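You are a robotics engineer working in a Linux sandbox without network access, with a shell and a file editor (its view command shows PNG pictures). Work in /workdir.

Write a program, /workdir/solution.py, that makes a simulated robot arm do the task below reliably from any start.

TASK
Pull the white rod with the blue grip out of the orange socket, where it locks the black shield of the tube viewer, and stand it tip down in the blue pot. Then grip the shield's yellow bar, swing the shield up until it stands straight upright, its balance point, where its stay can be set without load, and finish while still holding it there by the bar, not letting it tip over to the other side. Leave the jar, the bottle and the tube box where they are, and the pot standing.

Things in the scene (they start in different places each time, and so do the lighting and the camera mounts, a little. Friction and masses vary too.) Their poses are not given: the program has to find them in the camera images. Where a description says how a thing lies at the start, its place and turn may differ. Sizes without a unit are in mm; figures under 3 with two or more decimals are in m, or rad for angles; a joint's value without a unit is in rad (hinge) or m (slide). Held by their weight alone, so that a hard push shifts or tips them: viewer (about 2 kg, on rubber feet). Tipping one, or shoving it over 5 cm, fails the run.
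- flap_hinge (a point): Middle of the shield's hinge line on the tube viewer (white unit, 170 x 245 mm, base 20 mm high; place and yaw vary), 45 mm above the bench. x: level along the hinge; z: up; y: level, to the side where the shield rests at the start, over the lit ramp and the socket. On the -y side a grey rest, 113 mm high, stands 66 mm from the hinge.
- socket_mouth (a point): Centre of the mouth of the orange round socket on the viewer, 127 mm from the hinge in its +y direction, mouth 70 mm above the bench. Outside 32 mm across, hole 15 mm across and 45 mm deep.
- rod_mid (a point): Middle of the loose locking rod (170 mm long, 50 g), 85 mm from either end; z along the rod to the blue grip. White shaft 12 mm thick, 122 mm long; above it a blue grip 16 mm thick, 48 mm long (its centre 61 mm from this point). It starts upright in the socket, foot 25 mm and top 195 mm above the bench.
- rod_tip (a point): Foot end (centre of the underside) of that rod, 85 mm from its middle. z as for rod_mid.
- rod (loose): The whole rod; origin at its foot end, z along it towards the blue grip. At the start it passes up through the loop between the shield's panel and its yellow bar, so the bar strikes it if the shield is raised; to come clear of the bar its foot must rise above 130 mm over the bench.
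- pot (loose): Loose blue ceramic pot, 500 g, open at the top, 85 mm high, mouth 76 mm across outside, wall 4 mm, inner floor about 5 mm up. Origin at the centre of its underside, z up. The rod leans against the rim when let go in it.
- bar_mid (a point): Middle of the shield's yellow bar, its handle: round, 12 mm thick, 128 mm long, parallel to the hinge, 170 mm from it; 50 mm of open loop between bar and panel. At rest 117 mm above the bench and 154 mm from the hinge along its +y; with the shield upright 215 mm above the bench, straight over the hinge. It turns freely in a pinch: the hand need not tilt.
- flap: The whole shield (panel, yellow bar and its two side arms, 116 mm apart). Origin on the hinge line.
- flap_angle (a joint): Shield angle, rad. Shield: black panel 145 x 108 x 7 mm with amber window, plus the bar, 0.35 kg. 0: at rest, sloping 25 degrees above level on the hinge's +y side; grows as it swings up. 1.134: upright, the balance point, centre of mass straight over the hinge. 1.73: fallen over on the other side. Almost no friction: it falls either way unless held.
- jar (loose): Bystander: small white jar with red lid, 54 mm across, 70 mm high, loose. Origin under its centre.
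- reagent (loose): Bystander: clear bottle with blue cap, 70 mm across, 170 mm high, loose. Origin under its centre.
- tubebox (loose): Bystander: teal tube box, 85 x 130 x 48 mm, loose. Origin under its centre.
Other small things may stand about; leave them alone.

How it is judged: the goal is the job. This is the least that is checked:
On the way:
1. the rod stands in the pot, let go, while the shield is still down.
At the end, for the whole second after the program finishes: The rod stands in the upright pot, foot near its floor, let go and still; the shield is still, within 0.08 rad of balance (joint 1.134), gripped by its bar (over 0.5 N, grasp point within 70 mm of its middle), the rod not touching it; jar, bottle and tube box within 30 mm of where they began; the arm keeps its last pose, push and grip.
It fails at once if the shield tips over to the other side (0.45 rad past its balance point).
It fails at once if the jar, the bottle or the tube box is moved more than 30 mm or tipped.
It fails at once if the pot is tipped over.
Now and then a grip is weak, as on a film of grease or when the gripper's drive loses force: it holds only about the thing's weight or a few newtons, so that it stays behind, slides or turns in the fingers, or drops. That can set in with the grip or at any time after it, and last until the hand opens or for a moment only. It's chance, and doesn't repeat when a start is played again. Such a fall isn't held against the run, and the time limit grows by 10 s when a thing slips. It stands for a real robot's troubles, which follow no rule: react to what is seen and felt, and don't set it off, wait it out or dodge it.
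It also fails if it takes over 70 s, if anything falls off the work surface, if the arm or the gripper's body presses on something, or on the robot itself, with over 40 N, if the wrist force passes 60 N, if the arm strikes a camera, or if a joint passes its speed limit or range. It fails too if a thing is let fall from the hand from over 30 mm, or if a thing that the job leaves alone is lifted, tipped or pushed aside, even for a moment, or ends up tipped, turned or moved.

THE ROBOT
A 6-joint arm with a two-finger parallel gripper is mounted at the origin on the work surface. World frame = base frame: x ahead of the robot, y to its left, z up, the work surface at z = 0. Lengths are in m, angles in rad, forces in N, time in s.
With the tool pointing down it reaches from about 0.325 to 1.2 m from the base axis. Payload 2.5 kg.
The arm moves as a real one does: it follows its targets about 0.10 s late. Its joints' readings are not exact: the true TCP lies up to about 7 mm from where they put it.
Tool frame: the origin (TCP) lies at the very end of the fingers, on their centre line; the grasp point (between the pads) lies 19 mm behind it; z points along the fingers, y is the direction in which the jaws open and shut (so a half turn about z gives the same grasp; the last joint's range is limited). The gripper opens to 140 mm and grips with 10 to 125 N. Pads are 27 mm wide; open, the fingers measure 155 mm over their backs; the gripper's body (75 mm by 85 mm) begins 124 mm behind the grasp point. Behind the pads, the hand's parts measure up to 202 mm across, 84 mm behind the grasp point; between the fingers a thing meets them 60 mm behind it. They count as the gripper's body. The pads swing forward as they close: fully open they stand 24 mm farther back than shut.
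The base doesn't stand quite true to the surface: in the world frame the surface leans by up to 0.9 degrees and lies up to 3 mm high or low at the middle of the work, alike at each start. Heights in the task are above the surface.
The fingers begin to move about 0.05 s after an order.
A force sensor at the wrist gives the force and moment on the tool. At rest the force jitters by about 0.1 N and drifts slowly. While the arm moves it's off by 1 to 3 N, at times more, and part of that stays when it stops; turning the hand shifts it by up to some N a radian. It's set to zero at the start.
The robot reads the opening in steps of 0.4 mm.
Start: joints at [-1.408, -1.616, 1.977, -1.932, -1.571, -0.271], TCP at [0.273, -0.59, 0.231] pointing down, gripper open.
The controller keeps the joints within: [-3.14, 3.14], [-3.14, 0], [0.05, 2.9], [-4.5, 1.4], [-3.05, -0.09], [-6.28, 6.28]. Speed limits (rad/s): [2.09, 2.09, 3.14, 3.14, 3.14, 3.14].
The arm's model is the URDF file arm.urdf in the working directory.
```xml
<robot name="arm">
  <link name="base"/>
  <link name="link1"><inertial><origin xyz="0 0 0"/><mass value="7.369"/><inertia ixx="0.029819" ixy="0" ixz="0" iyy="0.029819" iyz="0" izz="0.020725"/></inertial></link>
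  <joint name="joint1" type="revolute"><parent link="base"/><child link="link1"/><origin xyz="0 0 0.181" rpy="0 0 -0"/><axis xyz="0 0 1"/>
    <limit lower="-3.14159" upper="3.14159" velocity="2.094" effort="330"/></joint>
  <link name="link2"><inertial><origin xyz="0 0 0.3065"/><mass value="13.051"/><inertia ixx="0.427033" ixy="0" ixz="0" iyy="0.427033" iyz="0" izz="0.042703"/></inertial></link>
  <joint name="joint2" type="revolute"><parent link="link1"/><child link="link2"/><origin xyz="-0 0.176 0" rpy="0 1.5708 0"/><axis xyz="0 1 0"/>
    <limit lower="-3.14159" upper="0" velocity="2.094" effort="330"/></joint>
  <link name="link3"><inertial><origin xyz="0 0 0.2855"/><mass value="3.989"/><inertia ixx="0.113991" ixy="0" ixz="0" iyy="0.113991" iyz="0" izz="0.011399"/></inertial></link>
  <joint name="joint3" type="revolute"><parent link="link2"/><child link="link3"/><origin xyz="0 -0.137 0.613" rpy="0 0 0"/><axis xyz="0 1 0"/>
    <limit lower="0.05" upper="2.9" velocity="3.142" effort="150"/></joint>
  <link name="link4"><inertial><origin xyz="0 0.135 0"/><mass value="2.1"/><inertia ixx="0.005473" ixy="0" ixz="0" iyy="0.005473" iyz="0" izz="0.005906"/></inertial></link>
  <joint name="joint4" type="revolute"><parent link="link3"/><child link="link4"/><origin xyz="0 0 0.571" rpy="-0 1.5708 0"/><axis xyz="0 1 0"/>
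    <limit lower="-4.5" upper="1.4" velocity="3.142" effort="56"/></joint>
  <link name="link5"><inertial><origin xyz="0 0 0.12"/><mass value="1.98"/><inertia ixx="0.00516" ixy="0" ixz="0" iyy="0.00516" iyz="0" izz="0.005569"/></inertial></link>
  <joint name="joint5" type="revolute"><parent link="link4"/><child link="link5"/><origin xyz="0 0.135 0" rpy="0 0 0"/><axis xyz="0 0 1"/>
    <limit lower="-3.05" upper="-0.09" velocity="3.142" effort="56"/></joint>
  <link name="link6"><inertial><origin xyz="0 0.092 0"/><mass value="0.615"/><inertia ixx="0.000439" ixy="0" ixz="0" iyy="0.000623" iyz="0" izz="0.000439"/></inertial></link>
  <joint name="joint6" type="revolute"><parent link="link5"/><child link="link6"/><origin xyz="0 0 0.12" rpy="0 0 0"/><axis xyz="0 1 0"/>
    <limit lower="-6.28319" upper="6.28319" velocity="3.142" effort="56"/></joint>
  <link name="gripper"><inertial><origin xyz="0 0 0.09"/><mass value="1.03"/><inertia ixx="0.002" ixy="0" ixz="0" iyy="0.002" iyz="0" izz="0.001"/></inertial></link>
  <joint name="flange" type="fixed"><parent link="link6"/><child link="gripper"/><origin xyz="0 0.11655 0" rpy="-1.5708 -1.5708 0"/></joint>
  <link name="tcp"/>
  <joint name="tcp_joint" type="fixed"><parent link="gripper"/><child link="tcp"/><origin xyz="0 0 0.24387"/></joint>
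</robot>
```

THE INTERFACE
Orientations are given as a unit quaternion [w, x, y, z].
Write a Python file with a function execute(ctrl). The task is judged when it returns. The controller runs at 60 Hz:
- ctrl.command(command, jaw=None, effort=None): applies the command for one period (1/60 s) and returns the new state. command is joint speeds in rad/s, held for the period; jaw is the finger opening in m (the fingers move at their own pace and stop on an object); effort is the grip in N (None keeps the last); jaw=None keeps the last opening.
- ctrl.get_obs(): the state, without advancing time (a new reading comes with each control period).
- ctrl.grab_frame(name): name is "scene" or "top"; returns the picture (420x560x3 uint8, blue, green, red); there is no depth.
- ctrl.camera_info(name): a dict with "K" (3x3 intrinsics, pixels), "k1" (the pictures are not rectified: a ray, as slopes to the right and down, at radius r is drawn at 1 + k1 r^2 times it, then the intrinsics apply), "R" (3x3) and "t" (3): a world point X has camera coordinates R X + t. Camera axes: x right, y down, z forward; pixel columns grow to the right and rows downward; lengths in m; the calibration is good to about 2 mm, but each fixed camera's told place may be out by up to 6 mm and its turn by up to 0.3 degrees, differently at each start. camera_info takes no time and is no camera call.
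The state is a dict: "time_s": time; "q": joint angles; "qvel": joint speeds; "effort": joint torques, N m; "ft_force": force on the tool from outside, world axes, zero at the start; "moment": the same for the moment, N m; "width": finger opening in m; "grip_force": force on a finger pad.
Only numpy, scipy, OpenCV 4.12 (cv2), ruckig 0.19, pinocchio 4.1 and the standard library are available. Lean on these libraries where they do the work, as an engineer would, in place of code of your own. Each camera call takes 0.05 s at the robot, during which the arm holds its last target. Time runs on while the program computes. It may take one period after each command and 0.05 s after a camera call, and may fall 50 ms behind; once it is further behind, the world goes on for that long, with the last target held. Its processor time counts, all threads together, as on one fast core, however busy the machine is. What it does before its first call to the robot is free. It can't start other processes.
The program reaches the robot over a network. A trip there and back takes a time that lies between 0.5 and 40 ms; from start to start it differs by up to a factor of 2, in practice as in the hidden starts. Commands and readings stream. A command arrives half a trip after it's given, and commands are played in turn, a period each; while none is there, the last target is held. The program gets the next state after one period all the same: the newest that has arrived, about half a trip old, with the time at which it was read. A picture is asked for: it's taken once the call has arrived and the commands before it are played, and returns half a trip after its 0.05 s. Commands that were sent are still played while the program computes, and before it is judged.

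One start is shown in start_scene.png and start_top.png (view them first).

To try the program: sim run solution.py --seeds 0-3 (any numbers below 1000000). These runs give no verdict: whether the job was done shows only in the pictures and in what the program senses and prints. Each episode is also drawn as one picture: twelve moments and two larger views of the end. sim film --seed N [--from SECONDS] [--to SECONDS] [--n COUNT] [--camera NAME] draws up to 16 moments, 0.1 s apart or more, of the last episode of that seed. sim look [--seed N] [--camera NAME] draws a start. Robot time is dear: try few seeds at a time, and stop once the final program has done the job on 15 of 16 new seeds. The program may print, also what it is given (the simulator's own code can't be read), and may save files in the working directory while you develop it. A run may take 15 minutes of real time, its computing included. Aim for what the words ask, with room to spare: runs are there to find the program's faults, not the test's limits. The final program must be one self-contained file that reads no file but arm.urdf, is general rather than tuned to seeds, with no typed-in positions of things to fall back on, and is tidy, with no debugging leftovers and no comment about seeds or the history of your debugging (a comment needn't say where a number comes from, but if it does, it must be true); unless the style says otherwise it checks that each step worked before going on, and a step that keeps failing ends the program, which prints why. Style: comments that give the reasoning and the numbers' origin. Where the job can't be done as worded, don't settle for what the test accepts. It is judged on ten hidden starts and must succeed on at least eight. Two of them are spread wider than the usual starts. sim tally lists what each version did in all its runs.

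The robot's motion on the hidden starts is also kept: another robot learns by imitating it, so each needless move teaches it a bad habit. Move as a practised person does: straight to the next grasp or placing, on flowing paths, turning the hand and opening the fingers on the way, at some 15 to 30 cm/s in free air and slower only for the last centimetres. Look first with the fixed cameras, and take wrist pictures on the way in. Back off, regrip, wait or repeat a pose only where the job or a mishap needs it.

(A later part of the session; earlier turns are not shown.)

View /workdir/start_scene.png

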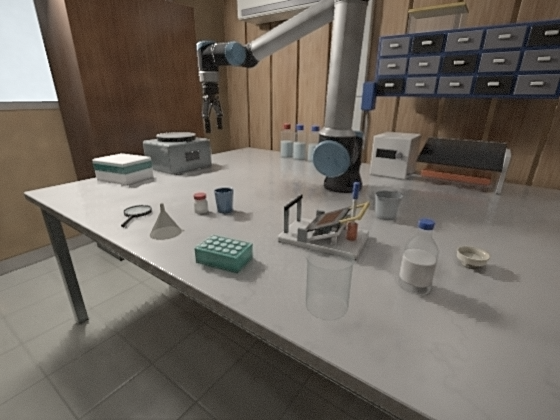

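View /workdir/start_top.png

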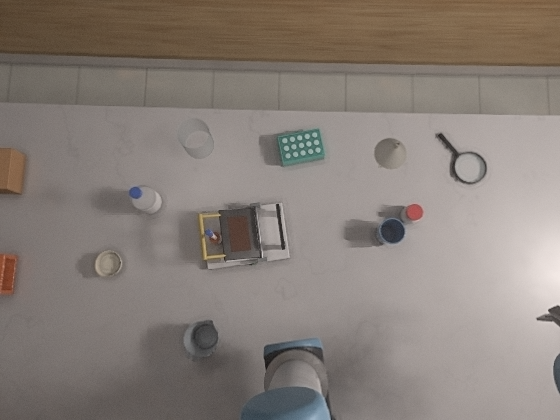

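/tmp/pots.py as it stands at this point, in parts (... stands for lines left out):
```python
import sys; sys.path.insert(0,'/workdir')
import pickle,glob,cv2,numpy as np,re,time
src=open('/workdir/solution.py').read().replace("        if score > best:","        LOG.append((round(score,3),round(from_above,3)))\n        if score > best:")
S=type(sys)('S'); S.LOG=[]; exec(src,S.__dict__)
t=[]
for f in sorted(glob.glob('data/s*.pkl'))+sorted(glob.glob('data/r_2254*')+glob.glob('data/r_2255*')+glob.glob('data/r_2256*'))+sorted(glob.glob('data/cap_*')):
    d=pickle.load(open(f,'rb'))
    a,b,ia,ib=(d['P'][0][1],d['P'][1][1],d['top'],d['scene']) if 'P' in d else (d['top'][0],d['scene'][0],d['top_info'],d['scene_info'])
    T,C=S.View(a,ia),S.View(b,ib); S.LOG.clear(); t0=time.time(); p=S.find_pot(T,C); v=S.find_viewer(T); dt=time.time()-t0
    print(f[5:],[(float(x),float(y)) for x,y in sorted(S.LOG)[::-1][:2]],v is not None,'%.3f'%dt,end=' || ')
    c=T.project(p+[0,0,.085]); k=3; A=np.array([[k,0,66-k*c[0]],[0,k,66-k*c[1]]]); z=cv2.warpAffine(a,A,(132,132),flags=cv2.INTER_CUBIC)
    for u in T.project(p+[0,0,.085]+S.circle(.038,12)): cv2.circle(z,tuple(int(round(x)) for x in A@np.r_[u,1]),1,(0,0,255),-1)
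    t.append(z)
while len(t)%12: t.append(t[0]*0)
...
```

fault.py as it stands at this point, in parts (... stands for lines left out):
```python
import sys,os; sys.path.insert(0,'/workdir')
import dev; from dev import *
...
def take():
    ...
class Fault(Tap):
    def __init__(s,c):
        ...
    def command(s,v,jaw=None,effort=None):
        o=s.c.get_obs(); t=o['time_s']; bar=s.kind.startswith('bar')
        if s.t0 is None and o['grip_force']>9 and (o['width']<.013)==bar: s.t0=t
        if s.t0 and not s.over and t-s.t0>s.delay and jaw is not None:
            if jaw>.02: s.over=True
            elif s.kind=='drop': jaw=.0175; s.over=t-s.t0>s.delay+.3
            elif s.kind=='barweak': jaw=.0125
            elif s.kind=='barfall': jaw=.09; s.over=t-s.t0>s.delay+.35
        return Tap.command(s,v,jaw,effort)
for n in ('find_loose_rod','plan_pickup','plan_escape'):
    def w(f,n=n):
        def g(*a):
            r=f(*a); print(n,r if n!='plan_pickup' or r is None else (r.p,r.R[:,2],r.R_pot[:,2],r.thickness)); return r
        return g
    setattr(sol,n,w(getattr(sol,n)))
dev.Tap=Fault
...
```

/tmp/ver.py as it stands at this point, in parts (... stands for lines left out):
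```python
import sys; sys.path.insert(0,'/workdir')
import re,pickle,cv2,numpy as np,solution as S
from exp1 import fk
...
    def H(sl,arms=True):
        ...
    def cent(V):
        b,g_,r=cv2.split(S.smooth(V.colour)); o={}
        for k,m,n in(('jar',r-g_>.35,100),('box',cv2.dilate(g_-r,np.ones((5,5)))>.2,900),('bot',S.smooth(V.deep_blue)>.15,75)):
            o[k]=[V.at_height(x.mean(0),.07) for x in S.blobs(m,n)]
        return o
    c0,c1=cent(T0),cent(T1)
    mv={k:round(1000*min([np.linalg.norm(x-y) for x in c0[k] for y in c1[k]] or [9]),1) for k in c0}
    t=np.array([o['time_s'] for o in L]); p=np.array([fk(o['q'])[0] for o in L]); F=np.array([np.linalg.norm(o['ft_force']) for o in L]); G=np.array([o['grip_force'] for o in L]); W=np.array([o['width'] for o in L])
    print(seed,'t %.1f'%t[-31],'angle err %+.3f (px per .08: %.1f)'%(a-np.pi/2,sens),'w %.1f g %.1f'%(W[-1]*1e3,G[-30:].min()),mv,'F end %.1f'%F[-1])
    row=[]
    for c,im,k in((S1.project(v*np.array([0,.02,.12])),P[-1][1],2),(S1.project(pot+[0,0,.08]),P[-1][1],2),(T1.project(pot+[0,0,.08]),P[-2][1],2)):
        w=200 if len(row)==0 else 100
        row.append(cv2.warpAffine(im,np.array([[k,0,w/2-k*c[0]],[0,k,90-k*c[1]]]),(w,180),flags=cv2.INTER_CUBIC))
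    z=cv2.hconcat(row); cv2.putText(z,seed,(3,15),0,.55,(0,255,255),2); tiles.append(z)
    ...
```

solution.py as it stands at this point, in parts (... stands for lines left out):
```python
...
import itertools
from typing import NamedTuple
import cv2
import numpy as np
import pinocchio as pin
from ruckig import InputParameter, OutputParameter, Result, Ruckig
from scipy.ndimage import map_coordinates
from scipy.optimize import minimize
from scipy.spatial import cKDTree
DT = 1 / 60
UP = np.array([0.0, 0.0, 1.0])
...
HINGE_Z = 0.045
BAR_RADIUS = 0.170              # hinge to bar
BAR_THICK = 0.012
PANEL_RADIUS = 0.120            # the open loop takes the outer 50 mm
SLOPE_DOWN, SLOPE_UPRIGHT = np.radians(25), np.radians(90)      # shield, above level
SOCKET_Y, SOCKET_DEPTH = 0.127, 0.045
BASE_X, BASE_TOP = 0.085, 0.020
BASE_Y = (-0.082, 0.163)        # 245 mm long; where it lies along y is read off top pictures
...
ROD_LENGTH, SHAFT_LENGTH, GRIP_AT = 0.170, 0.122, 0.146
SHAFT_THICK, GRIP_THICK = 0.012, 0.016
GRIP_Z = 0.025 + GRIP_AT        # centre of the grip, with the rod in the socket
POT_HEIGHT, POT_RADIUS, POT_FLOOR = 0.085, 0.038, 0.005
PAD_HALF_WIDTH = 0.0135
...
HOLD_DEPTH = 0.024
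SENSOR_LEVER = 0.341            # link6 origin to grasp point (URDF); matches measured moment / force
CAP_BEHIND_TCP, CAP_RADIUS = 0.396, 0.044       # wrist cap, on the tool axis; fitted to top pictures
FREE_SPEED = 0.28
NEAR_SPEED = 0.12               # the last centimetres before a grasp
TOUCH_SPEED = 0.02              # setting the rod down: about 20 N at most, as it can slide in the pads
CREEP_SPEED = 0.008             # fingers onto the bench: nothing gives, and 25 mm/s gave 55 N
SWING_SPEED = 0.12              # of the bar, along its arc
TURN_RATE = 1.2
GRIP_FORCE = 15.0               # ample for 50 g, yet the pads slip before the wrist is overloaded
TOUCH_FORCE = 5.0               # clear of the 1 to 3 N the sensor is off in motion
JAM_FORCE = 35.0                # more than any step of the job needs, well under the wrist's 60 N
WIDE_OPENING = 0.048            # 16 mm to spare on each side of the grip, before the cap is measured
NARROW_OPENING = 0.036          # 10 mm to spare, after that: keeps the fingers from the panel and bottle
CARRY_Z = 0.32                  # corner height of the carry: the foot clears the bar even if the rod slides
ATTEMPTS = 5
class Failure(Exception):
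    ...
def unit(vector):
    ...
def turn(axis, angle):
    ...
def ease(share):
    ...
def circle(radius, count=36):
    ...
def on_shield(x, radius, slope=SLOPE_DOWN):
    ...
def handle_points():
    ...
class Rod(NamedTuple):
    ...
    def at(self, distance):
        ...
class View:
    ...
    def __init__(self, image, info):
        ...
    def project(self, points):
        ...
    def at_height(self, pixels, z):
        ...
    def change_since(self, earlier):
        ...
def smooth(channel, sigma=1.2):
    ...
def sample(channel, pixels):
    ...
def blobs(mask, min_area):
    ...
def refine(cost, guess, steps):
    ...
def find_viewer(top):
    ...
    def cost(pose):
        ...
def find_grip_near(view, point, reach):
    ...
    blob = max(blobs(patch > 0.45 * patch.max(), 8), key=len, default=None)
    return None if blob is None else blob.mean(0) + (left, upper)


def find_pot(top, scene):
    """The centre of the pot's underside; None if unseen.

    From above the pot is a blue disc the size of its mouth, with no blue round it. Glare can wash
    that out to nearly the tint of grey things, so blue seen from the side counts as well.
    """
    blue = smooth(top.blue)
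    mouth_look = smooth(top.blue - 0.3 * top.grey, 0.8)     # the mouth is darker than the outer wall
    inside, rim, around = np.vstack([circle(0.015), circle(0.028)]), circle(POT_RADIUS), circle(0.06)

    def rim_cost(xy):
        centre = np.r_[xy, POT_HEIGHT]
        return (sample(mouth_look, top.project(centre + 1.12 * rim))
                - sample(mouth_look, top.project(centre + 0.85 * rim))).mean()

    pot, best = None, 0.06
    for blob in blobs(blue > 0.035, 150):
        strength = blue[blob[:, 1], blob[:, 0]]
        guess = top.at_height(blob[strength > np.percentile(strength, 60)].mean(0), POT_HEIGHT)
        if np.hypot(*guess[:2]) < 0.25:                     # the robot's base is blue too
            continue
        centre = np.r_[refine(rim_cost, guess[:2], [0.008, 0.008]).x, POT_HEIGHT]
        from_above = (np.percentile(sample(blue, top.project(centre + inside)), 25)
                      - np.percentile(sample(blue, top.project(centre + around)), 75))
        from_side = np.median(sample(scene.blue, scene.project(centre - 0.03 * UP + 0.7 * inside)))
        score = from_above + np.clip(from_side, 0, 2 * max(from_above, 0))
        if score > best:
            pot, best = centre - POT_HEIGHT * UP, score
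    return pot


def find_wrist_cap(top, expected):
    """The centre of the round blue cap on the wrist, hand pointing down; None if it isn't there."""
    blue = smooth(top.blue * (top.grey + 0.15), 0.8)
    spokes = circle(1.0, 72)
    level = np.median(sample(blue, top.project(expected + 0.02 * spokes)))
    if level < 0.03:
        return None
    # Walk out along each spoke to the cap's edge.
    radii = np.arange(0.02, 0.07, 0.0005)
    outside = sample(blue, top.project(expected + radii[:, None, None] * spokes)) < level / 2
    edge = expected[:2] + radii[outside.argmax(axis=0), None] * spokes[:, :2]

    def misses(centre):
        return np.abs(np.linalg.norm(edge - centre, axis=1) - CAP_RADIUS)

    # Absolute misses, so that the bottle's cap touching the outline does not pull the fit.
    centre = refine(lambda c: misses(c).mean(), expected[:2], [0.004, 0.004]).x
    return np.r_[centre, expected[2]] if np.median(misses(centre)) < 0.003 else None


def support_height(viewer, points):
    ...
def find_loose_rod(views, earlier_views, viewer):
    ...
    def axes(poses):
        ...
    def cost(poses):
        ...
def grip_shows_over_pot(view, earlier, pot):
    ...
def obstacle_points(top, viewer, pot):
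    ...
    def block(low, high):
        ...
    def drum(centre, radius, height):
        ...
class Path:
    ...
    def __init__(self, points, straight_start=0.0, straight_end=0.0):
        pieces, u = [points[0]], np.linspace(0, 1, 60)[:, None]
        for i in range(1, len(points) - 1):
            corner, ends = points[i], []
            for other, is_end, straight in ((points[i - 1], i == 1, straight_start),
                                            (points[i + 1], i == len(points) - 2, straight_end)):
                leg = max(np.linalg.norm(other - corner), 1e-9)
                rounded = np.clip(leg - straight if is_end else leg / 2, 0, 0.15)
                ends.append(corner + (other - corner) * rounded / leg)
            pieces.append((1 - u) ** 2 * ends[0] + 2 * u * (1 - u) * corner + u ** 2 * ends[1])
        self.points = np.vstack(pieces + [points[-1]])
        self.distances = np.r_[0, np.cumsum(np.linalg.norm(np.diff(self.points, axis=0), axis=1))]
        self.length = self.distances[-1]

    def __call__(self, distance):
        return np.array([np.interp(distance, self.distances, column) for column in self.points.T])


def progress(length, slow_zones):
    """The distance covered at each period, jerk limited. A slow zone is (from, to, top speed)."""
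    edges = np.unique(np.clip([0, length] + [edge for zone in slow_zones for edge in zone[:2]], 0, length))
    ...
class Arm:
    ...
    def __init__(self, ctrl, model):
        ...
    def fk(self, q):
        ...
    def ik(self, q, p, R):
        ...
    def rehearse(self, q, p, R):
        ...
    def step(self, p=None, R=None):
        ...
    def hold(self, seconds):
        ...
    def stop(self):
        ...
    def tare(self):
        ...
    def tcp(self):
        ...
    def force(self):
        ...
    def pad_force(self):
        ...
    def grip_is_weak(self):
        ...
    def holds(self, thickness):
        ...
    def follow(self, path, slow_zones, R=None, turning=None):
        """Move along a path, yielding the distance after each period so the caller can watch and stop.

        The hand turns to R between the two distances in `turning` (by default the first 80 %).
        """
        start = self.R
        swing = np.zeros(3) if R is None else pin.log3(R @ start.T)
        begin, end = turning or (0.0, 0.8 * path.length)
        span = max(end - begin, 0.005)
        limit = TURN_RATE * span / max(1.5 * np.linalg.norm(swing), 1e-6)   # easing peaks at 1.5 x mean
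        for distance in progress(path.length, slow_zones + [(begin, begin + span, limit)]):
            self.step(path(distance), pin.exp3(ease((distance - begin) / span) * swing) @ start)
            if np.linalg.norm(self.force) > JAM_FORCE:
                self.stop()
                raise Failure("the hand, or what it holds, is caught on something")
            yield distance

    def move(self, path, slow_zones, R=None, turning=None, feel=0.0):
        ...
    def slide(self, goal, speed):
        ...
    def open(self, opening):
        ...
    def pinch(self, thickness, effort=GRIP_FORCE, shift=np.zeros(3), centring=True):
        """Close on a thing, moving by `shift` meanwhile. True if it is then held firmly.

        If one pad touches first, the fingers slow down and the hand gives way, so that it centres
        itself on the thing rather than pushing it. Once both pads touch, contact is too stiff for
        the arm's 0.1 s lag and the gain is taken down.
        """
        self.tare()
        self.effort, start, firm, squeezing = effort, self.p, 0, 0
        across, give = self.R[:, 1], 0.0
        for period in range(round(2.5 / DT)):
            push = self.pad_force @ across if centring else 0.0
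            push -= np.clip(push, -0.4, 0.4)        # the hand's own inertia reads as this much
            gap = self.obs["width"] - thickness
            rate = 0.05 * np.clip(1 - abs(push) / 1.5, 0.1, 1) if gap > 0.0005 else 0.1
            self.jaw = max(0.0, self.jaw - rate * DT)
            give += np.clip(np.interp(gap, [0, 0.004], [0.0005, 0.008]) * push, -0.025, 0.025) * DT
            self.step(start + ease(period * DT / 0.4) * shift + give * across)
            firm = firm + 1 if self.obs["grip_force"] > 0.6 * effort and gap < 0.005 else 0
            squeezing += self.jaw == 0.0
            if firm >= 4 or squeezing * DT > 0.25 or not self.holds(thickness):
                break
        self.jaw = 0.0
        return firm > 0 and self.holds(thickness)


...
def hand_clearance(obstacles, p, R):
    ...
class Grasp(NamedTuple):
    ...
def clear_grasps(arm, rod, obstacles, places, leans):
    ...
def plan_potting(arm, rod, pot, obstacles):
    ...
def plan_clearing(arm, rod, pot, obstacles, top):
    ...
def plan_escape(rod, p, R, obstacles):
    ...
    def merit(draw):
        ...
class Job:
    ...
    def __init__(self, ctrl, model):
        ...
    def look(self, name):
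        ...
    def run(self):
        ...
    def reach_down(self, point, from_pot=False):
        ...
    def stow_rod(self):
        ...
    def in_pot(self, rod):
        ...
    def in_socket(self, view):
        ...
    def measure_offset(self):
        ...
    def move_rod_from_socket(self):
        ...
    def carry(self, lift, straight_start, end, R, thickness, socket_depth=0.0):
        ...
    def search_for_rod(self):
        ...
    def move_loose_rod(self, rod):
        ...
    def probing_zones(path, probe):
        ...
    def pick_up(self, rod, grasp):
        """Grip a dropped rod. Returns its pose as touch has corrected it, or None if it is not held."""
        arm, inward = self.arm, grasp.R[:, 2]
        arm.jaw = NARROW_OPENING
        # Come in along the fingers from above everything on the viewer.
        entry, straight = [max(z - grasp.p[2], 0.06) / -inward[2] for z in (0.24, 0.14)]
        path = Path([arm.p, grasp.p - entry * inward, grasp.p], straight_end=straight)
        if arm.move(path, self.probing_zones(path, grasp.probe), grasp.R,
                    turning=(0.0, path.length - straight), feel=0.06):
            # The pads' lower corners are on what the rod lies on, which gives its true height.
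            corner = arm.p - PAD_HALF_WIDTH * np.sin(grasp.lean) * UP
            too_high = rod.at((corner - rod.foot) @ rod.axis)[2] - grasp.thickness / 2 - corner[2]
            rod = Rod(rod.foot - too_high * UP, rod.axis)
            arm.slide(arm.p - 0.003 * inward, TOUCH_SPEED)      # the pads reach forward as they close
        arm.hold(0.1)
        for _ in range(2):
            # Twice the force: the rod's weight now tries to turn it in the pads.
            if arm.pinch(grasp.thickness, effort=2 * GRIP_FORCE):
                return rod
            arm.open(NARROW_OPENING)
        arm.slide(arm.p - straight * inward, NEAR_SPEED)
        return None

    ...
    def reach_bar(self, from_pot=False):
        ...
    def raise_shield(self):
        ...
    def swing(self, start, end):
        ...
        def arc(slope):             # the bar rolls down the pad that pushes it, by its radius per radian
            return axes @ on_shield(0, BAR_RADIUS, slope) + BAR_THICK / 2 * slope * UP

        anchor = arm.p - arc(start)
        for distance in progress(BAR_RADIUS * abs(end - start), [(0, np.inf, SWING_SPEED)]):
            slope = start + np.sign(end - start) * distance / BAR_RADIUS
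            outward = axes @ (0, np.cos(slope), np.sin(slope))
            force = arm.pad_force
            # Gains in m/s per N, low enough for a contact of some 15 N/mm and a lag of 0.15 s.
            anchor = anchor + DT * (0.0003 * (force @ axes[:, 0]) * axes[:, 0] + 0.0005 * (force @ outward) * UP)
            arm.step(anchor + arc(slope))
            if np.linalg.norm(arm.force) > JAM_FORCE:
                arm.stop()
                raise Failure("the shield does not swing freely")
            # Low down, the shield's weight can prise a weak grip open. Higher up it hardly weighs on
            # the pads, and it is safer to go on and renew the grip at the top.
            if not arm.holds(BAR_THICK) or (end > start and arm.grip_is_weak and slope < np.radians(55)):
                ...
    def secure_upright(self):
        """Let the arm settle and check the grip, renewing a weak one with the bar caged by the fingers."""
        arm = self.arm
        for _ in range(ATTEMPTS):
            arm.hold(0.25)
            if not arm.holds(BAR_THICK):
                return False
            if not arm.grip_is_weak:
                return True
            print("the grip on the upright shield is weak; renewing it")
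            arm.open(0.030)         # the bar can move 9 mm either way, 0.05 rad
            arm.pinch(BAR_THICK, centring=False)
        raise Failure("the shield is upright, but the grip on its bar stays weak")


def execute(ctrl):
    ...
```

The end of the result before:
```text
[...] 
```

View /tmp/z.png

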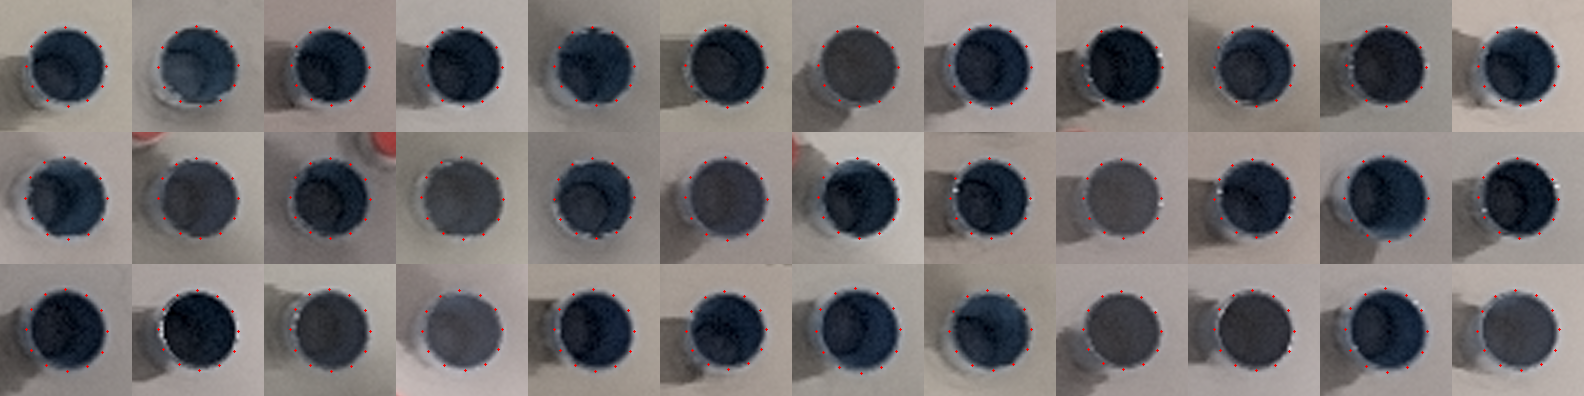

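```bash
cd /workdir; mkdir -p looks; for s in $(seq 1000 1119); do f=$(sim look --seed $s --camera top | awk '{print $2}'); mv $f looks/t$s.png; done
cat > /tmp/lk.py <<'E'
import sys; sys.path.insert(0,'/workdir')
import pickle,glob,cv2,numpy as np
src=open('/workdir/solution.py').read().replace("        if score > best:","        LOG.append((from_above,-rim_cost(centre[:2]),centre[0],centre[1]))\n        if score > best:")
S=type(sys)('S'); S.LOG=[]; exec(src,S.__dict__); np.set_printoptions(precision=3,suppress=True,linewidth=200)
d=pickle.load(open('data/s03.pkl','rb')); C=S.View(d['scene'][0],d['scene_info']); C.blue*=0
tr=[];fa=[];t=[];V=[]
ims=[(f,cv2.imread(f)) for f in sorted(glob.glob('looks/t*'))]+[('x',pickle.load(open('data/r_225591506.pkl','rb'))['P'][0][1])]
for f,im in ims:
    T=S.View(im,d['top_info']); S.LOG.clear(); S.find_pot(T,C); v=S.find_viewer(T)
    L=sorted(S.LOG,key=lambda x:-(x[0]+x[1]))
    tr.append(L[0]); fa+=L[1:]
    if v is None: print('no viewer',f); continue
    g=v*np.array([0,.127,.171]); gg=T.at_height(S.find_grip_near(T,g,.02),.171)
    bot=min([v.inverse()*T.at_height(b.mean(0),.165) for b in S.blobs(S.smooth(T.deep_blue)>.15,60)] or [np.ones(3)],key=lambda p:np.linalg.norm(p[:2]-[0,.154]))
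    V.append([*v.translation[:2],np.arctan2(v.rotation[1,0],v.rotation[0,0]),np.linalg.norm(gg-g),T.deep_blue[tuple(T.project(gg).round().astype(int)[::-1])],S.sample(S.smooth(T.yellow),T.project(S.handle_points()@v.rotation.T+v.translation)).mean(),np.linalg.norm(bot[:2]-[0,.154])])
tr,fa,V=np.array(tr),np.array(fa),np.array(V)
print('true low\n',tr[np.argsort(tr[:,0])[:6]],'\n',tr[np.argsort(tr[:,1])[:4]],tr.min(0),tr.max(0)); print('false high\n',fa[np.argsort(-fa[:,0])[:6]],'\n',fa[np.argsort(-fa[:,1])[:6]]); print(V.min(0),V.max(0),sep='\n')
E
python3 /tmp/lk.py
```

```text
true low
 [[ 0.022  0.146  0.495 -0.296]
 [ 0.036  0.202  0.564 -0.369]
 [ 0.048  0.155  0.423 -0.238]
 [ 0.052  0.173  0.55  -0.138]
 [ 0.052  0.189  0.502 -0.185]
 [ 0.063  0.217  0.411 -0.395]] 
 [[ 0.022  0.146  0.495 -0.296]
 [ 0.048  0.155  0.423 -0.238]
 [ 0.052  0.173  0.55  -0.138]
 [ 0.052  0.189  0.502 -0.185]] [ 0.022  0.146  0.348 -0.395] [ 0.315  0.442  0.698 -0.107]
false high
 [[ 0.097  0.141  0.168 -0.681]
 [ 0.078  0.097  0.194 -0.682]
 [ 0.044  0.106  0.219  0.284]
 [ 0.043  0.107  0.241  0.276]
 [ 0.042  0.044  0.235  0.296]
 [ 0.042  0.065  0.238  0.293]] 
 [[ 0.009  0.142  0.184 -0.673]
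 [ 0.097  0.141  0.168 -0.681]
 [ 0.007  0.12   0.205 -0.674]
 [ 0.029  0.115  0.232  0.308]
 [ 0.037  0.111  0.23   0.278]
 [ 0.033  0.111  0.239  0.3  ]]
[ 0.39  -0.086 -0.76   0.     0.16   0.115  0.109]
[0.662 0.233 0.743 0.005 0.406 0.288 0.44 ]
```

```bash
cd /workdir; python3 - <<'E'
exec(open('/tmp/ed.py').read())
between("    pot, best = None, 0.06","def find_wrist_cap(",'''    pot, best = None, 0.06
    for blob in blobs(blue > 0.03, 150):
        strength = blue[blob[:, 1], blob[:, 0]]
        guess = top.at_height(blob[strength > np.percentile(strength, 60)].mean(0), POT_HEIGHT)
        fit = refine(rim_cost, guess[:2], [0.008, 0.008])
        centre, contrast = np.r_[fit.x, POT_HEIGHT], -fit.fun
        surround = top.project(centre + around)
        # The robot can look blue too: its base, and its fingers at the edge of the picture.
        if np.hypot(*fit.x) < 0.25 or surround.min() < 0 or (surround >= blue.shape[::-1]).any():
            continue
        from_above = (np.percentile(sample(blue, top.project(centre + inside)), 25)
                      - np.percentile(sample(blue, surround), 75))
        from_side = np.median(sample(scene.blue, scene.project(centre - 0.03 * UP + 0.7 * inside)))
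        score = from_above + 0.3 * contrast + np.clip(from_side, 0, max(contrast, 0))
        if score > best:
            pot, best = centre - POT_HEIGHT * UP, score
    return pot


''')
rep("From above the pot is a blue disc the size of its mouth, with no blue round it. Glare can wash\n    that out","From above the pot is a dark blue disc the size of its mouth, with no blue round it. Glare can wash\n    that out")
save()
E
python3 /tmp/lk.py | head -22; python3 /tmp/pots.py | tr '|' '\n' | grep -o '\[(.*\]' | python3 -c "
import sys
L=[eval(l) for l in sys.stdin]; print(len(L),sorted(round(l[0][0],3) for l in L)[:5],sorted(round(l[1][0],3) for l in L if len(l)>1)[-5:])"
sed -i "s/'plan_pickup','plan_escape'/'plan_potting','plan_clearing','plan_escape'/; s/r if n!='plan_pickup' or r is None else .*)); return r/r if n[-3:]!='ing' or r is None else (r[0].p,r[0].lean,r[0].thickness,r[1])); return r/" fault.py
sed -i "s/for seed,f in re.findall(.*/for seed,f in [(b.split(':')[0],m.group(0)) for b in re.split(r'(?m)^seed ',txt)[1:] if (m:=re.search(r'\/workdir\/data\/\\\\S+pkl',b))]:/; s/t\[-31\]/t[-30]/; s/^    Y0=S.smooth.*//" /tmp/ver.py
rm -f data/lock*; echo "drop:1.0 drop:1.8 drop:2.2" > modes.txt; (for s in 28 32 33; do sim run fault.py --seeds $s; done;  rm -f data/lock*; echo "barweak:0.5 barfall:0.5" > modes.txt; for s in 34 36; do sim run fault.py --seeds $s; done) | tee run4.txt ; python3 /tmp/ver.py run4.txt
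```

View /tmp/z.png

View /tmp/z2.png

```text
true low
 [[ 0.022  0.146  0.495 -0.296]
 [ 0.036  0.202  0.564 -0.369]
 [ 0.048  0.155  0.423 -0.238]
 [ 0.052  0.173  0.55  -0.138]
 [ 0.052  0.189  0.502 -0.185]
 [ 0.062  0.217  0.411 -0.395]] 
 [[ 0.022  0.146  0.495 -0.296]
 [ 0.048  0.155  0.423 -0.238]
 [ 0.052  0.173  0.55  -0.138]
 [ 0.052  0.189  0.502 -0.185]] [ 0.022  0.146  0.348 -0.395] [ 0.315  0.442  0.698 -0.107]
false high
 [[0.044 0.106 0.219 0.284]
 [0.043 0.107 0.241 0.275]
 [0.042 0.065 0.238 0.294]
 [0.042 0.044 0.235 0.296]
 [0.039 0.11  0.232 0.311]
 [0.039 0.081 0.247 0.264]] 
 [[0.029 0.115 0.232 0.308]
 [0.037 0.111 0.23  0.278]
 [0.033 0.111 0.239 0.3  ]
 [0.039 0.11  0.232 0.311]
36 [0.212, 0.216, 0.252, 0.254, 0.268] [0.078, 0.087, 0.09, 0.093, 0.11]
seed 28: ran (32.08 s, 0.44 s of it while the program computed)
  peaks (forces smoothed over 0.04 s; joint_speed as a share of its limit): {'wrist_N': 17.8, 'joint_speed': 0.36}
  printed:
    FAULT drop:1.0
    the rod is not in the hand or seen in the pot; looking for it
    find_loose_rod Rod(foot=array([0.724, 0.33 , 0.006]), axis=array([-0.943, -0.333,  0.   ]))
    find_loose_rod Rod(foot=array([0.724, 0.33 , 0.006]), axis=array([-0.943, -0.334,  0.   ]))
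    plan_potting (array([ 0.597,  0.28 , -0.013]), np.float64(0.3490658503988659), 0.016, array([ 0.585, -0.226,  0.005]))
    plan_escape [0.    0.    0.015]
    done: the rod stands in the pot and the shield is held upright
    /workdir/data/r_226213608.pkl
seed 28 drawn, picture: /workdir/pics/film_64_28.png
1 run
seed 32: ran (46.24 s, 0.91 s of it while the program computed)
  peaks (forces smoothed over 0.04 s; joint_speed as a share of its limit): {'wrist_N': 21.81, 'joint_speed': 0.44}
  printed:
    FAULT drop:1.8
    the rod is not in the hand or seen in the pot; looking for it
    find_loose_rod Rod(foot=array([ 0.612, -0.046,  0.006]), axis=array([ 0.175, -0.985,  0.   ]))
    find_loose_rod Rod(foot=array([ 0.613, -0.046,  0.006]), axis=array([ 0.162, -0.987,  0.   ]))
    plan_potting None
    plan_potting (array([ 0.602, -0.103, -0.014]), np.float64(0.0), 0.012, array([ 0.683, -0.146,  0.005]))
    plan_clearing (array([ 0.621, -0.091, -0.014]), np.float64(0.0), 0.012, array([-0.03 ,  0.052,  0.   ]))
    plan_escape [-0.013  0.079  0.015]
    the rod is hemmed in; moving it to free bench first
    the rod is not in the hand or seen in the pot; looking for it
    find_loose_rod Rod(foot=array([0.581, 0.008, 0.006]), axis=array([ 0.153, -0.988,  0.   ]))
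    find_loose_rod Rod(foot=array([0.581, 0.007, 0.006]), axis=array([ 0.147, -0.989,  0.   ]))
    plan_potting (array([ 0.599, -0.102, -0.014]), np.float64(0.0), 0.012, array([ 0.683, -0.146,  0.005]))
    plan_escape [0.    0.    0.015]
    done: the rod stands in the pot and the shield is held upright
    /workdir/data/r_226271694.pkl
seed 32 drawn, picture: /workdir/pics/film_65_32.png
1 run
seed 33: ran (30.75 s, 0.39 s of it while the program computed)
  peaks (forces smoothed over 0.04 s; joint_speed as a share of its limit): {'wrist_N': 17.08, 'joint_speed': 0.38}
  printed:
    FAULT drop:2.2
    the rod is not in the hand or seen in the pot; looking for it
    find_loose_rod Rod(foot=array([ 0.486, -0.064,  0.006]), axis=array([-0.441, -0.897,  0.   ]))
    find_loose_rod Rod(foot=array([ 0.485, -0.064,  0.006]), axis=array([-0.444, -0.896,  0.   ]))
    plan_potting (array([ 0.44 , -0.154, -0.014]), np.float64(0.17453292519943295), 0.012, array([ 0.414, -0.24 ,  0.005]))
    plan_escape [0.018 0.036 0.015]
    done: the rod stands in the pot and the shield is held upright
    /workdir/data/r_226320240.pkl
seed 33 drawn, picture: /workdir/pics/film_66_33.png
1 run
seed 34: ran (20.25 s)
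  peaks (forces smoothed over 0.04 s; joint_speed as a share of its limit): {'wrist_N': 15.05, 'joint_speed': 0.33}
  printed:
    FAULT barweak:0.5
    the grip on the bar did not hold; taking it again
    done: the rod stands in the pot and the shield is held upright
    /workdir/data/r_226347822.pkl
seed 34 drawn, picture: /workdir/pics/film_67_34.png
1 run
seed 36: ran (17.77 s)
  peaks (forces smoothed over 0.04 s; joint_speed as a share of its limit): {'wrist_N': 41.4, 'joint_speed': 0.33}
  printed:
    FAULT barfall:0.5
    stopped: the shield does not swing freely
    /workdir/data/r_226372323.pkl
seed 36 drawn, picture: /workdir/pics/film_68_36.png
1 run
28 t 30.2 angle err +0.009 (px per .08: 2.0) w 11.2 g 14.6 {'jar': np.float64(0.1), 'box': np.float64(0.3), 'bot': np.float64(0.1)} F end 3.0
32 t 44.3 angle err -0.031 (px per .08: 2.5) w 11.2 g 14.5 {'jar': np.float64(0.2), 'box': np.float64(0.1), 'bot': np.float64(0.8)} F end 3.0
33 t 28.9 angle err -0.011 (px per .08: 3.2) w 11.2 g 14.6 {'jar': np.float64(0.3), 'box': np.float64(40.9), 'bot': np.float64(0.8)} F end 2.7
34 t 18.4 angle err -0.015 (px per .08: 3.6) w 11.2 g 14.5 {'jar': np.float64(0.4), 'box': np.float64(4.0), 'bot': np.float64(0.2)} F end 1.7
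36 t 15.9 angle err +0.081 (px per .08: 3.3) w 10.8 g 18.1 {'jar': np.float64(0.2), 'box': np.float64(0.1), 'bot': np.float64(0.4)} F end 5.0
```

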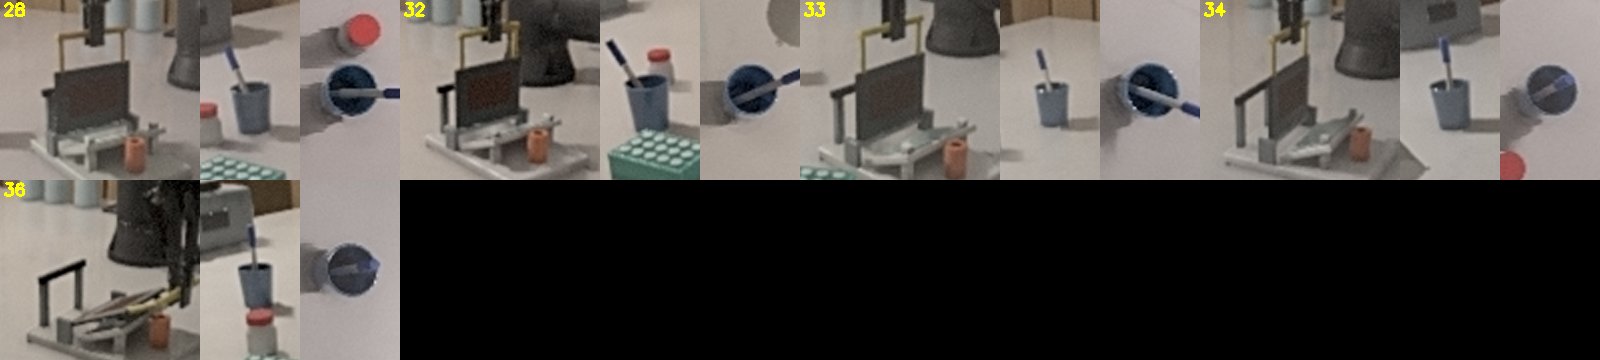

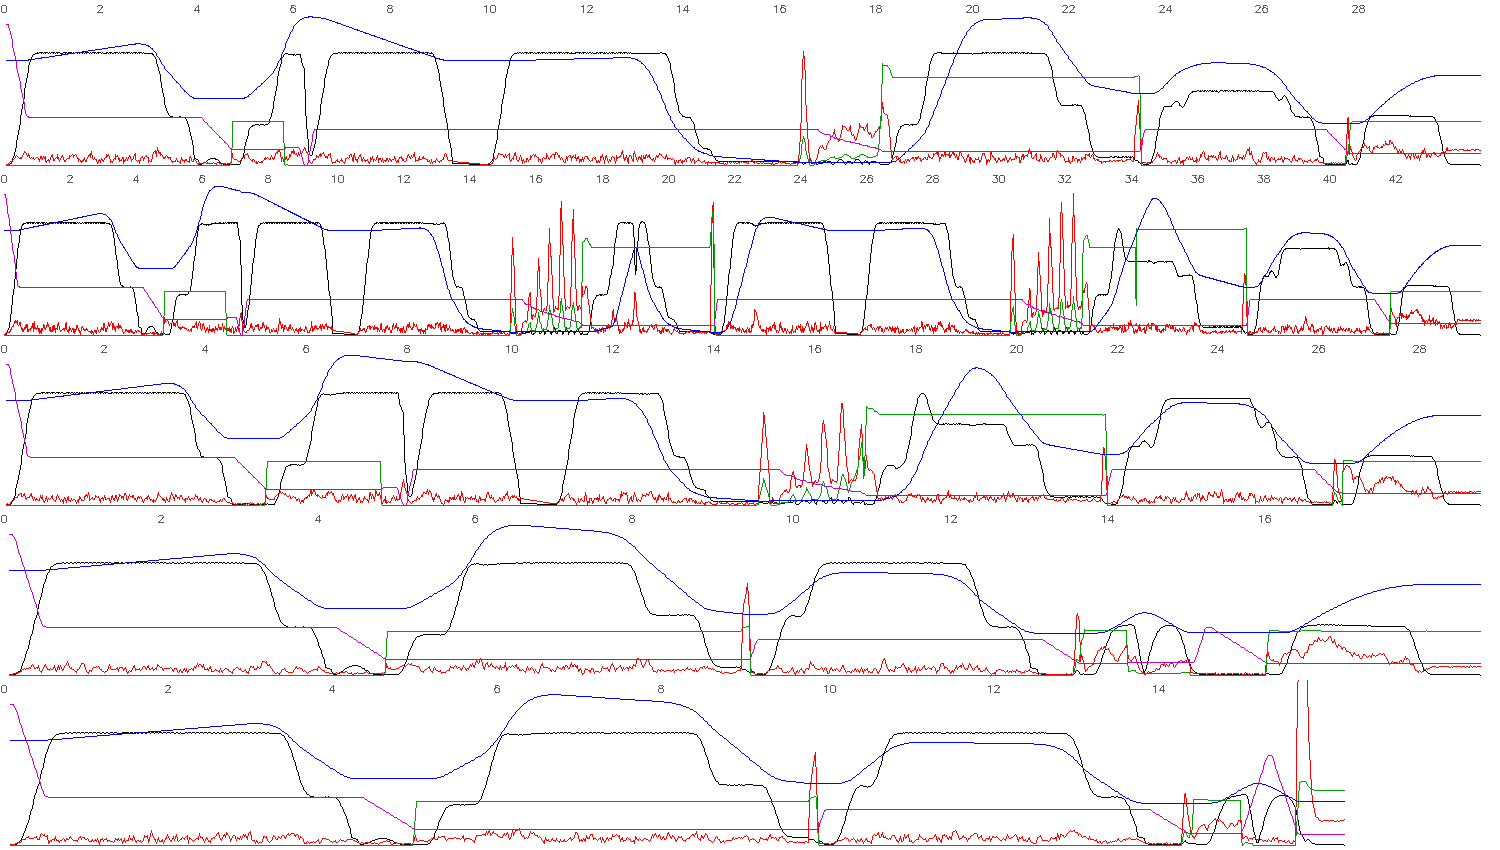

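```bash
cd /workdir; python3 - <<'E'
exec(open('/tmp/ed.py').read())
rep("across, give = self.R[:, 1], 0.0","across, along, give, retreat = self.R[:, 1], self.R[:, 2], 0.0, 0.0")
rep("            self.step(start + ease(period * DT / 0.4) * shift + give * across)",
"""            retreat += 0.0005 * max(-self.force @ along - 2.0, 0) * DT      # closing pads reach forward
            self.step(start + ease(period * DT / 0.4) * shift + give * across - retreat * along)""")
rep("arm.slide(arm.p - 0.003 * inward, TOUCH_SPEED)      # the pads reach forward as they close","arm.slide(arm.p - 0.004 * inward, TOUCH_SPEED)      # room for the pads to reach forward")
rep("pieces, u = [points[0]], np.linspace(0, 1, 60)[:, None]","pieces, u = [points[0]], np.linspace(0, 1, 60)[:, None]     # each corner is a quadratic Bezier curve")
rep('''        self.length = self.distances[-1]
''','''        self.length = self.distances[-1]
        # Slow zones that keep the sideways acceleration in tight corners under 2.5 m/s^2.
        self.corner_zones = []
        for i, curve in enumerate(pieces[1:]):
            first, second = np.diff(curve, axis=0)[1:], np.diff(curve, 2, axis=0)
            bend = np.linalg.norm(np.cross(first, second), axis=1) / (np.linalg.norm(first, axis=1) ** 3 + 1e-15)
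            begin, end = self.distances[[1 + i * len(u), (i + 1) * len(u)]]
            self.corner_zones.append((begin, end, max(np.sqrt(2.5 / (bend.max() + 1e-6)), 0.1)))
''')
rep("slow_zones + [(begin, begin + span, limit)]","slow_zones + path.corner_zones + [(begin, begin + span, limit)]")
rep('''            # Low down, the shield's weight can prise''','''            if not arm.holds(BAR_THICK):
                arm.stop()
                return slope
            # Low down, the shield's weight can prise''')
rep("            if not arm.holds(BAR_THICK) or (end > start and arm.grip_is_weak and slope < np.radians(55)):","            if end > start and arm.grip_is_weak and slope < np.radians(55):")
save()
s=open('fault.py').read()
s=s.replace("""            elif s.kind=='barfall': jaw=.09; s.over=t-s.t0>s.delay+.35
        return Tap.command(s,v,jaw,effort)""","""            elif s.kind=='barfall': jaw=.08; s.over=t-s.t0>s.delay+.45; s.mask=t+.3; s.w=.011
            elif s.kind=='grease': jaw=.0185; s.over=t-s.t0>s.delay+.75; s.mask=t+.1; s.w=.015
            elif s.kind=='slide': jaw=.0163; s.over=t-s.t0>s.delay+.075; s.mask=t+.2; s.w=.015
        o=Tap.command(s,v,jaw,effort)
        if t<getattr(s,'mask',0): o=dict(o,width=s.w,grip_force=14.)
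        return o""")
open('fault.py','w').write(s)
s=open('/tmp/ver.py').read()
s=s.replace("    t=np.array([o['time_s']","""    chg=S1.change_since(S0); mv={k:float(mv[k]) for k in mv}
    for k,z in(('jar',.035),('box',.025),('bot',.06)):
        q=[x for x in c0[k] if x[0]>.25]
        if q and mv[k]>2:
            c=S0.project(T0.at_height(T0.project(q[0]),2*z)*[1,1,.5]).astype(int); w=np.s_[c[1]-14:c[1]+14,c[0]-20:c[0]+20]
            mv[k]='occl/scene %.1fpx'%np.hypot(*cv2.phaseCorrelate(S0.grey[w].copy(),S1.grey[w].copy(),cv2.createHanningWindow((40,28),cv2.CV_32F))[0])
    t=np.array([o['time_s']""")
open('/tmp/ver.py','w').write(s)
E
python3 /tmp/ver.py run4.txt; rm -f data/lock*; echo "barfall:0.5 grease:0.05 slide:1.5 slide:2.0 drop:0.85 drop:1.6 drop:2.0 drop:2.6" > modes.txt; sim run fault.py --seeds 37-44 | tee run5.txt | grep -v drawn; python3 /tmp/ver.py run5.txt
```

View /tmp/z.png

View /tmp/z2.png

```text
28 t 30.2 angle err +0.009 (px per .08: 2.0) w 11.2 g 14.6 {'jar': 0.1, 'box': 0.3, 'bot': 0.1} F end 3.0
32 t 44.3 angle err -0.031 (px per .08: 2.5) w 11.2 g 14.5 {'jar': 0.2, 'box': 0.1, 'bot': 0.8} F end 3.0
33 t 28.9 angle err -0.011 (px per .08: 3.2) w 11.2 g 14.6 {'jar': 0.3, 'box': 'occl/scene 0.1px', 'bot': 0.8} F end 2.7
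34 t 18.4 angle err -0.015 (px per .08: 3.6) w 11.2 g 14.5 {'jar': 0.4, 'box': 'occl/scene 0.0px', 'bot': 0.2} F end 1.7
36 t 15.9 angle err +0.081 (px per .08: 3.3) w 10.8 g 18.1 {'jar': 0.2, 'box': 0.1, 'bot': 0.4} F end 5.0
seed 37: ran (20.82 s)
  peaks (forces smoothed over 0.04 s; joint_speed as a share of its limit): {'wrist_N': 11.86, 'joint_speed': 0.27}
  printed:
    FAULT grease:0.05
    the grip on the rod did not hold; taking it again
    done: the rod stands in the pot and the shield is held upright
    /workdir/data/r_226438991.pkl
seed 38: ran (17.01 s)
  peaks (forces smoothed over 0.04 s; joint_speed as a share of its limit): {'wrist_N': 31.93, 'joint_speed': 0.27}
  printed:
    FAULT slide:1.5
    done: the rod stands in the pot and the shield is held upright
    /workdir/data/r_226438243.pkl
seed 39: ran (15.89 s)
  peaks (forces smoothed over 0.04 s; joint_speed as a share of its limit): {'wrist_N': 25.19, 'joint_speed': 0.28}
  printed:
    FAULT slide:2.0
    done: the rod stands in the pot and the shield is held upright
    /workdir/data/r_226439689.pkl
seed 40: ran (21.92 s)
  peaks (forces smoothed over 0.04 s; joint_speed as a share of its limit): {'wrist_N': 14.67, 'joint_speed': 0.3}
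  printed:
    FAULT barfall:0.5
    the grip on the bar did not hold; taking it again
    done: the rod stands in the pot and the shield is held upright
    /workdir/data/r_226440408.pkl
seed 41: ran (32.14 s, 0.41 s of it while the program computed)
  peaks (forces smoothed over 0.04 s; joint_speed as a share of its limit): {'wrist_N': 12.97, 'joint_speed': 0.31}
  printed:
    FAULT drop:0.85
    the rod is not in the hand or seen in the pot; looking for it
    find_loose_rod Rod(foot=array([ 0.675, -0.024,  0.034]), axis=array([ 0.311, -0.942, -0.122]))
    find_loose_rod Rod(foot=array([ 0.675, -0.024,  0.034]), axis=array([ 0.311, -0.942, -0.122]))
    plan_potting (array([ 0.723, -0.153, -0.   ]), np.float64(0.6108652381980153), 0.016, array([ 0.589, -0.347,  0.005]))
    plan_escape [ 0.025 -0.075  0.005]
    done: the rod stands in the pot and the shield is held upright
    /workdir/data/r_226482583.pkl
seed 42: ran (33.86 s, 0.36 s of it while the program computed)
  peaks (forces smoothed over 0.04 s; joint_speed as a share of its limit): {'wrist_N': 20.85, 'joint_speed': 0.37}
  printed:
    FAULT drop:1.6
    the rod is not in the hand or seen in the pot; looking for it
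    find_loose_rod Rod(foot=array([0.61 , 0.109, 0.041]), axis=array([-0.962, -0.207, -0.178]))
    find_loose_rod Rod(foot=array([0.609, 0.109, 0.04 ]), axis=array([-0.962, -0.207, -0.178]))
    plan_potting (array([ 0.472,  0.083, -0.006]), np.float64(0.17453292519943295), 0.016, array([ 0.6  , -0.238,  0.005]))
    plan_escape [-0.077 -0.017  0.001]
    done: the rod stands in the pot and the shield is held upright
    /workdir/data/r_226494646.pkl
seed 43: stopped at 7.49 s: the force at the wrist passed 60 N (7.49 s)
  peaks (forces smoothed over 0.04 s; joint_speed as a share of its limit): {'wrist_N': 62.34, 'joint_speed': 0.28}
  printed:
    FAULT drop:2.6
seed 44: ran (43.36 s, 0.88 s of it while the program computed)
  peaks (forces smoothed over 0.04 s; joint_speed as a share of its limit): {'wrist_N': 29.64, 'joint_speed': 0.51}
  printed:
    FAULT drop:2.0
    the rod is not in the hand or seen in the pot; looking for it
    find_loose_rod Rod(foot=array([ 0.408, -0.153,  0.006]), axis=array([ 0.657, -0.754,  0.   ]))
    find_loose_rod Rod(foot=array([ 0.408, -0.153,  0.006]), axis=array([ 0.655, -0.756,  0.   ]))
    plan_potting None
    plan_potting (array([ 0.388, -0.279, -0.014]), np.float64(0.0), 0.012, array([ 0.614, -0.273,  0.005]))
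    plan_clearing (array([ 0.446, -0.195, -0.014]), np.float64(0.0), 0.012, array([-0.087, -0.05 ,  0.   ]))
    plan_escape [-0.052  0.06   0.015]
    the rod is hemmed in; moving it to free bench first
    the rod is not in the hand or seen in the pot; looking for it
    find_loose_rod Rod(foot=array([ 0.315, -0.205,  0.005]), axis=array([ 0.668, -0.728,  0.156]))
    find_loose_rod Rod(foot=array([ 0.316, -0.206,  0.005]), axis=array([ 0.664, -0.731,  0.156]))
    plan_potting (array([ 0.406, -0.304,  0.009]), np.float64(0.3490658503988659), 0.016, array([ 0.622, -0.27 ,  0.005]))
    plan_escape [0.    0.    0.015]
    done: the rod stands in the pot and the shield is held upright
    /workdir/data/r_226500753.pkl
8 run
37 t 18.9 angle err -0.007 (px per .08: 2.6) w 11.2 g 14.5 {'jar': 0.1, 'box': 'occl/scene 0.2px', 'bot': 0.2} F end 1.9
38 t 15.1 angle err -0.019 (px per .08: 2.4) w 11.2 g 14.5 {'jar': 1.6, 'box': 'occl/scene 0.1px', 'bot': 0.4} F end 2.5
39 t 14.0 angle err -0.003 (px per .08: 2.4) w 11.2 g 14.5 {'jar': 0.2, 'box': 0.7, 'bot': 0.3} F end 2.5
40 t 20.0 angle err -0.011 (px per .08: 2.4) w 11.2 g 14.5 {'jar': 0.1, 'box': 0.2, 'bot': 0.5} F end 2.1
41 t 30.2 angle err -0.003 (px per .08: 4.1) w 11.2 g 14.5 {'jar': 9000.0, 'box': 9000.0, 'bot': 0.3} F end 2.3
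42 t 31.9 angle err -0.003 (px per .08: 4.4) w 11.2 g 14.5 {'jar': 0.6, 'box': 9000.0, 'bot': 0.3} F end 2.8
44 t 41.4 angle err -0.007 (px per .08: 2.9) w 11.2 g 14.5 {'jar': 'occl/scene 0.4px', 'box': 0.2, 'bot': 0.2} F end 2.2
```

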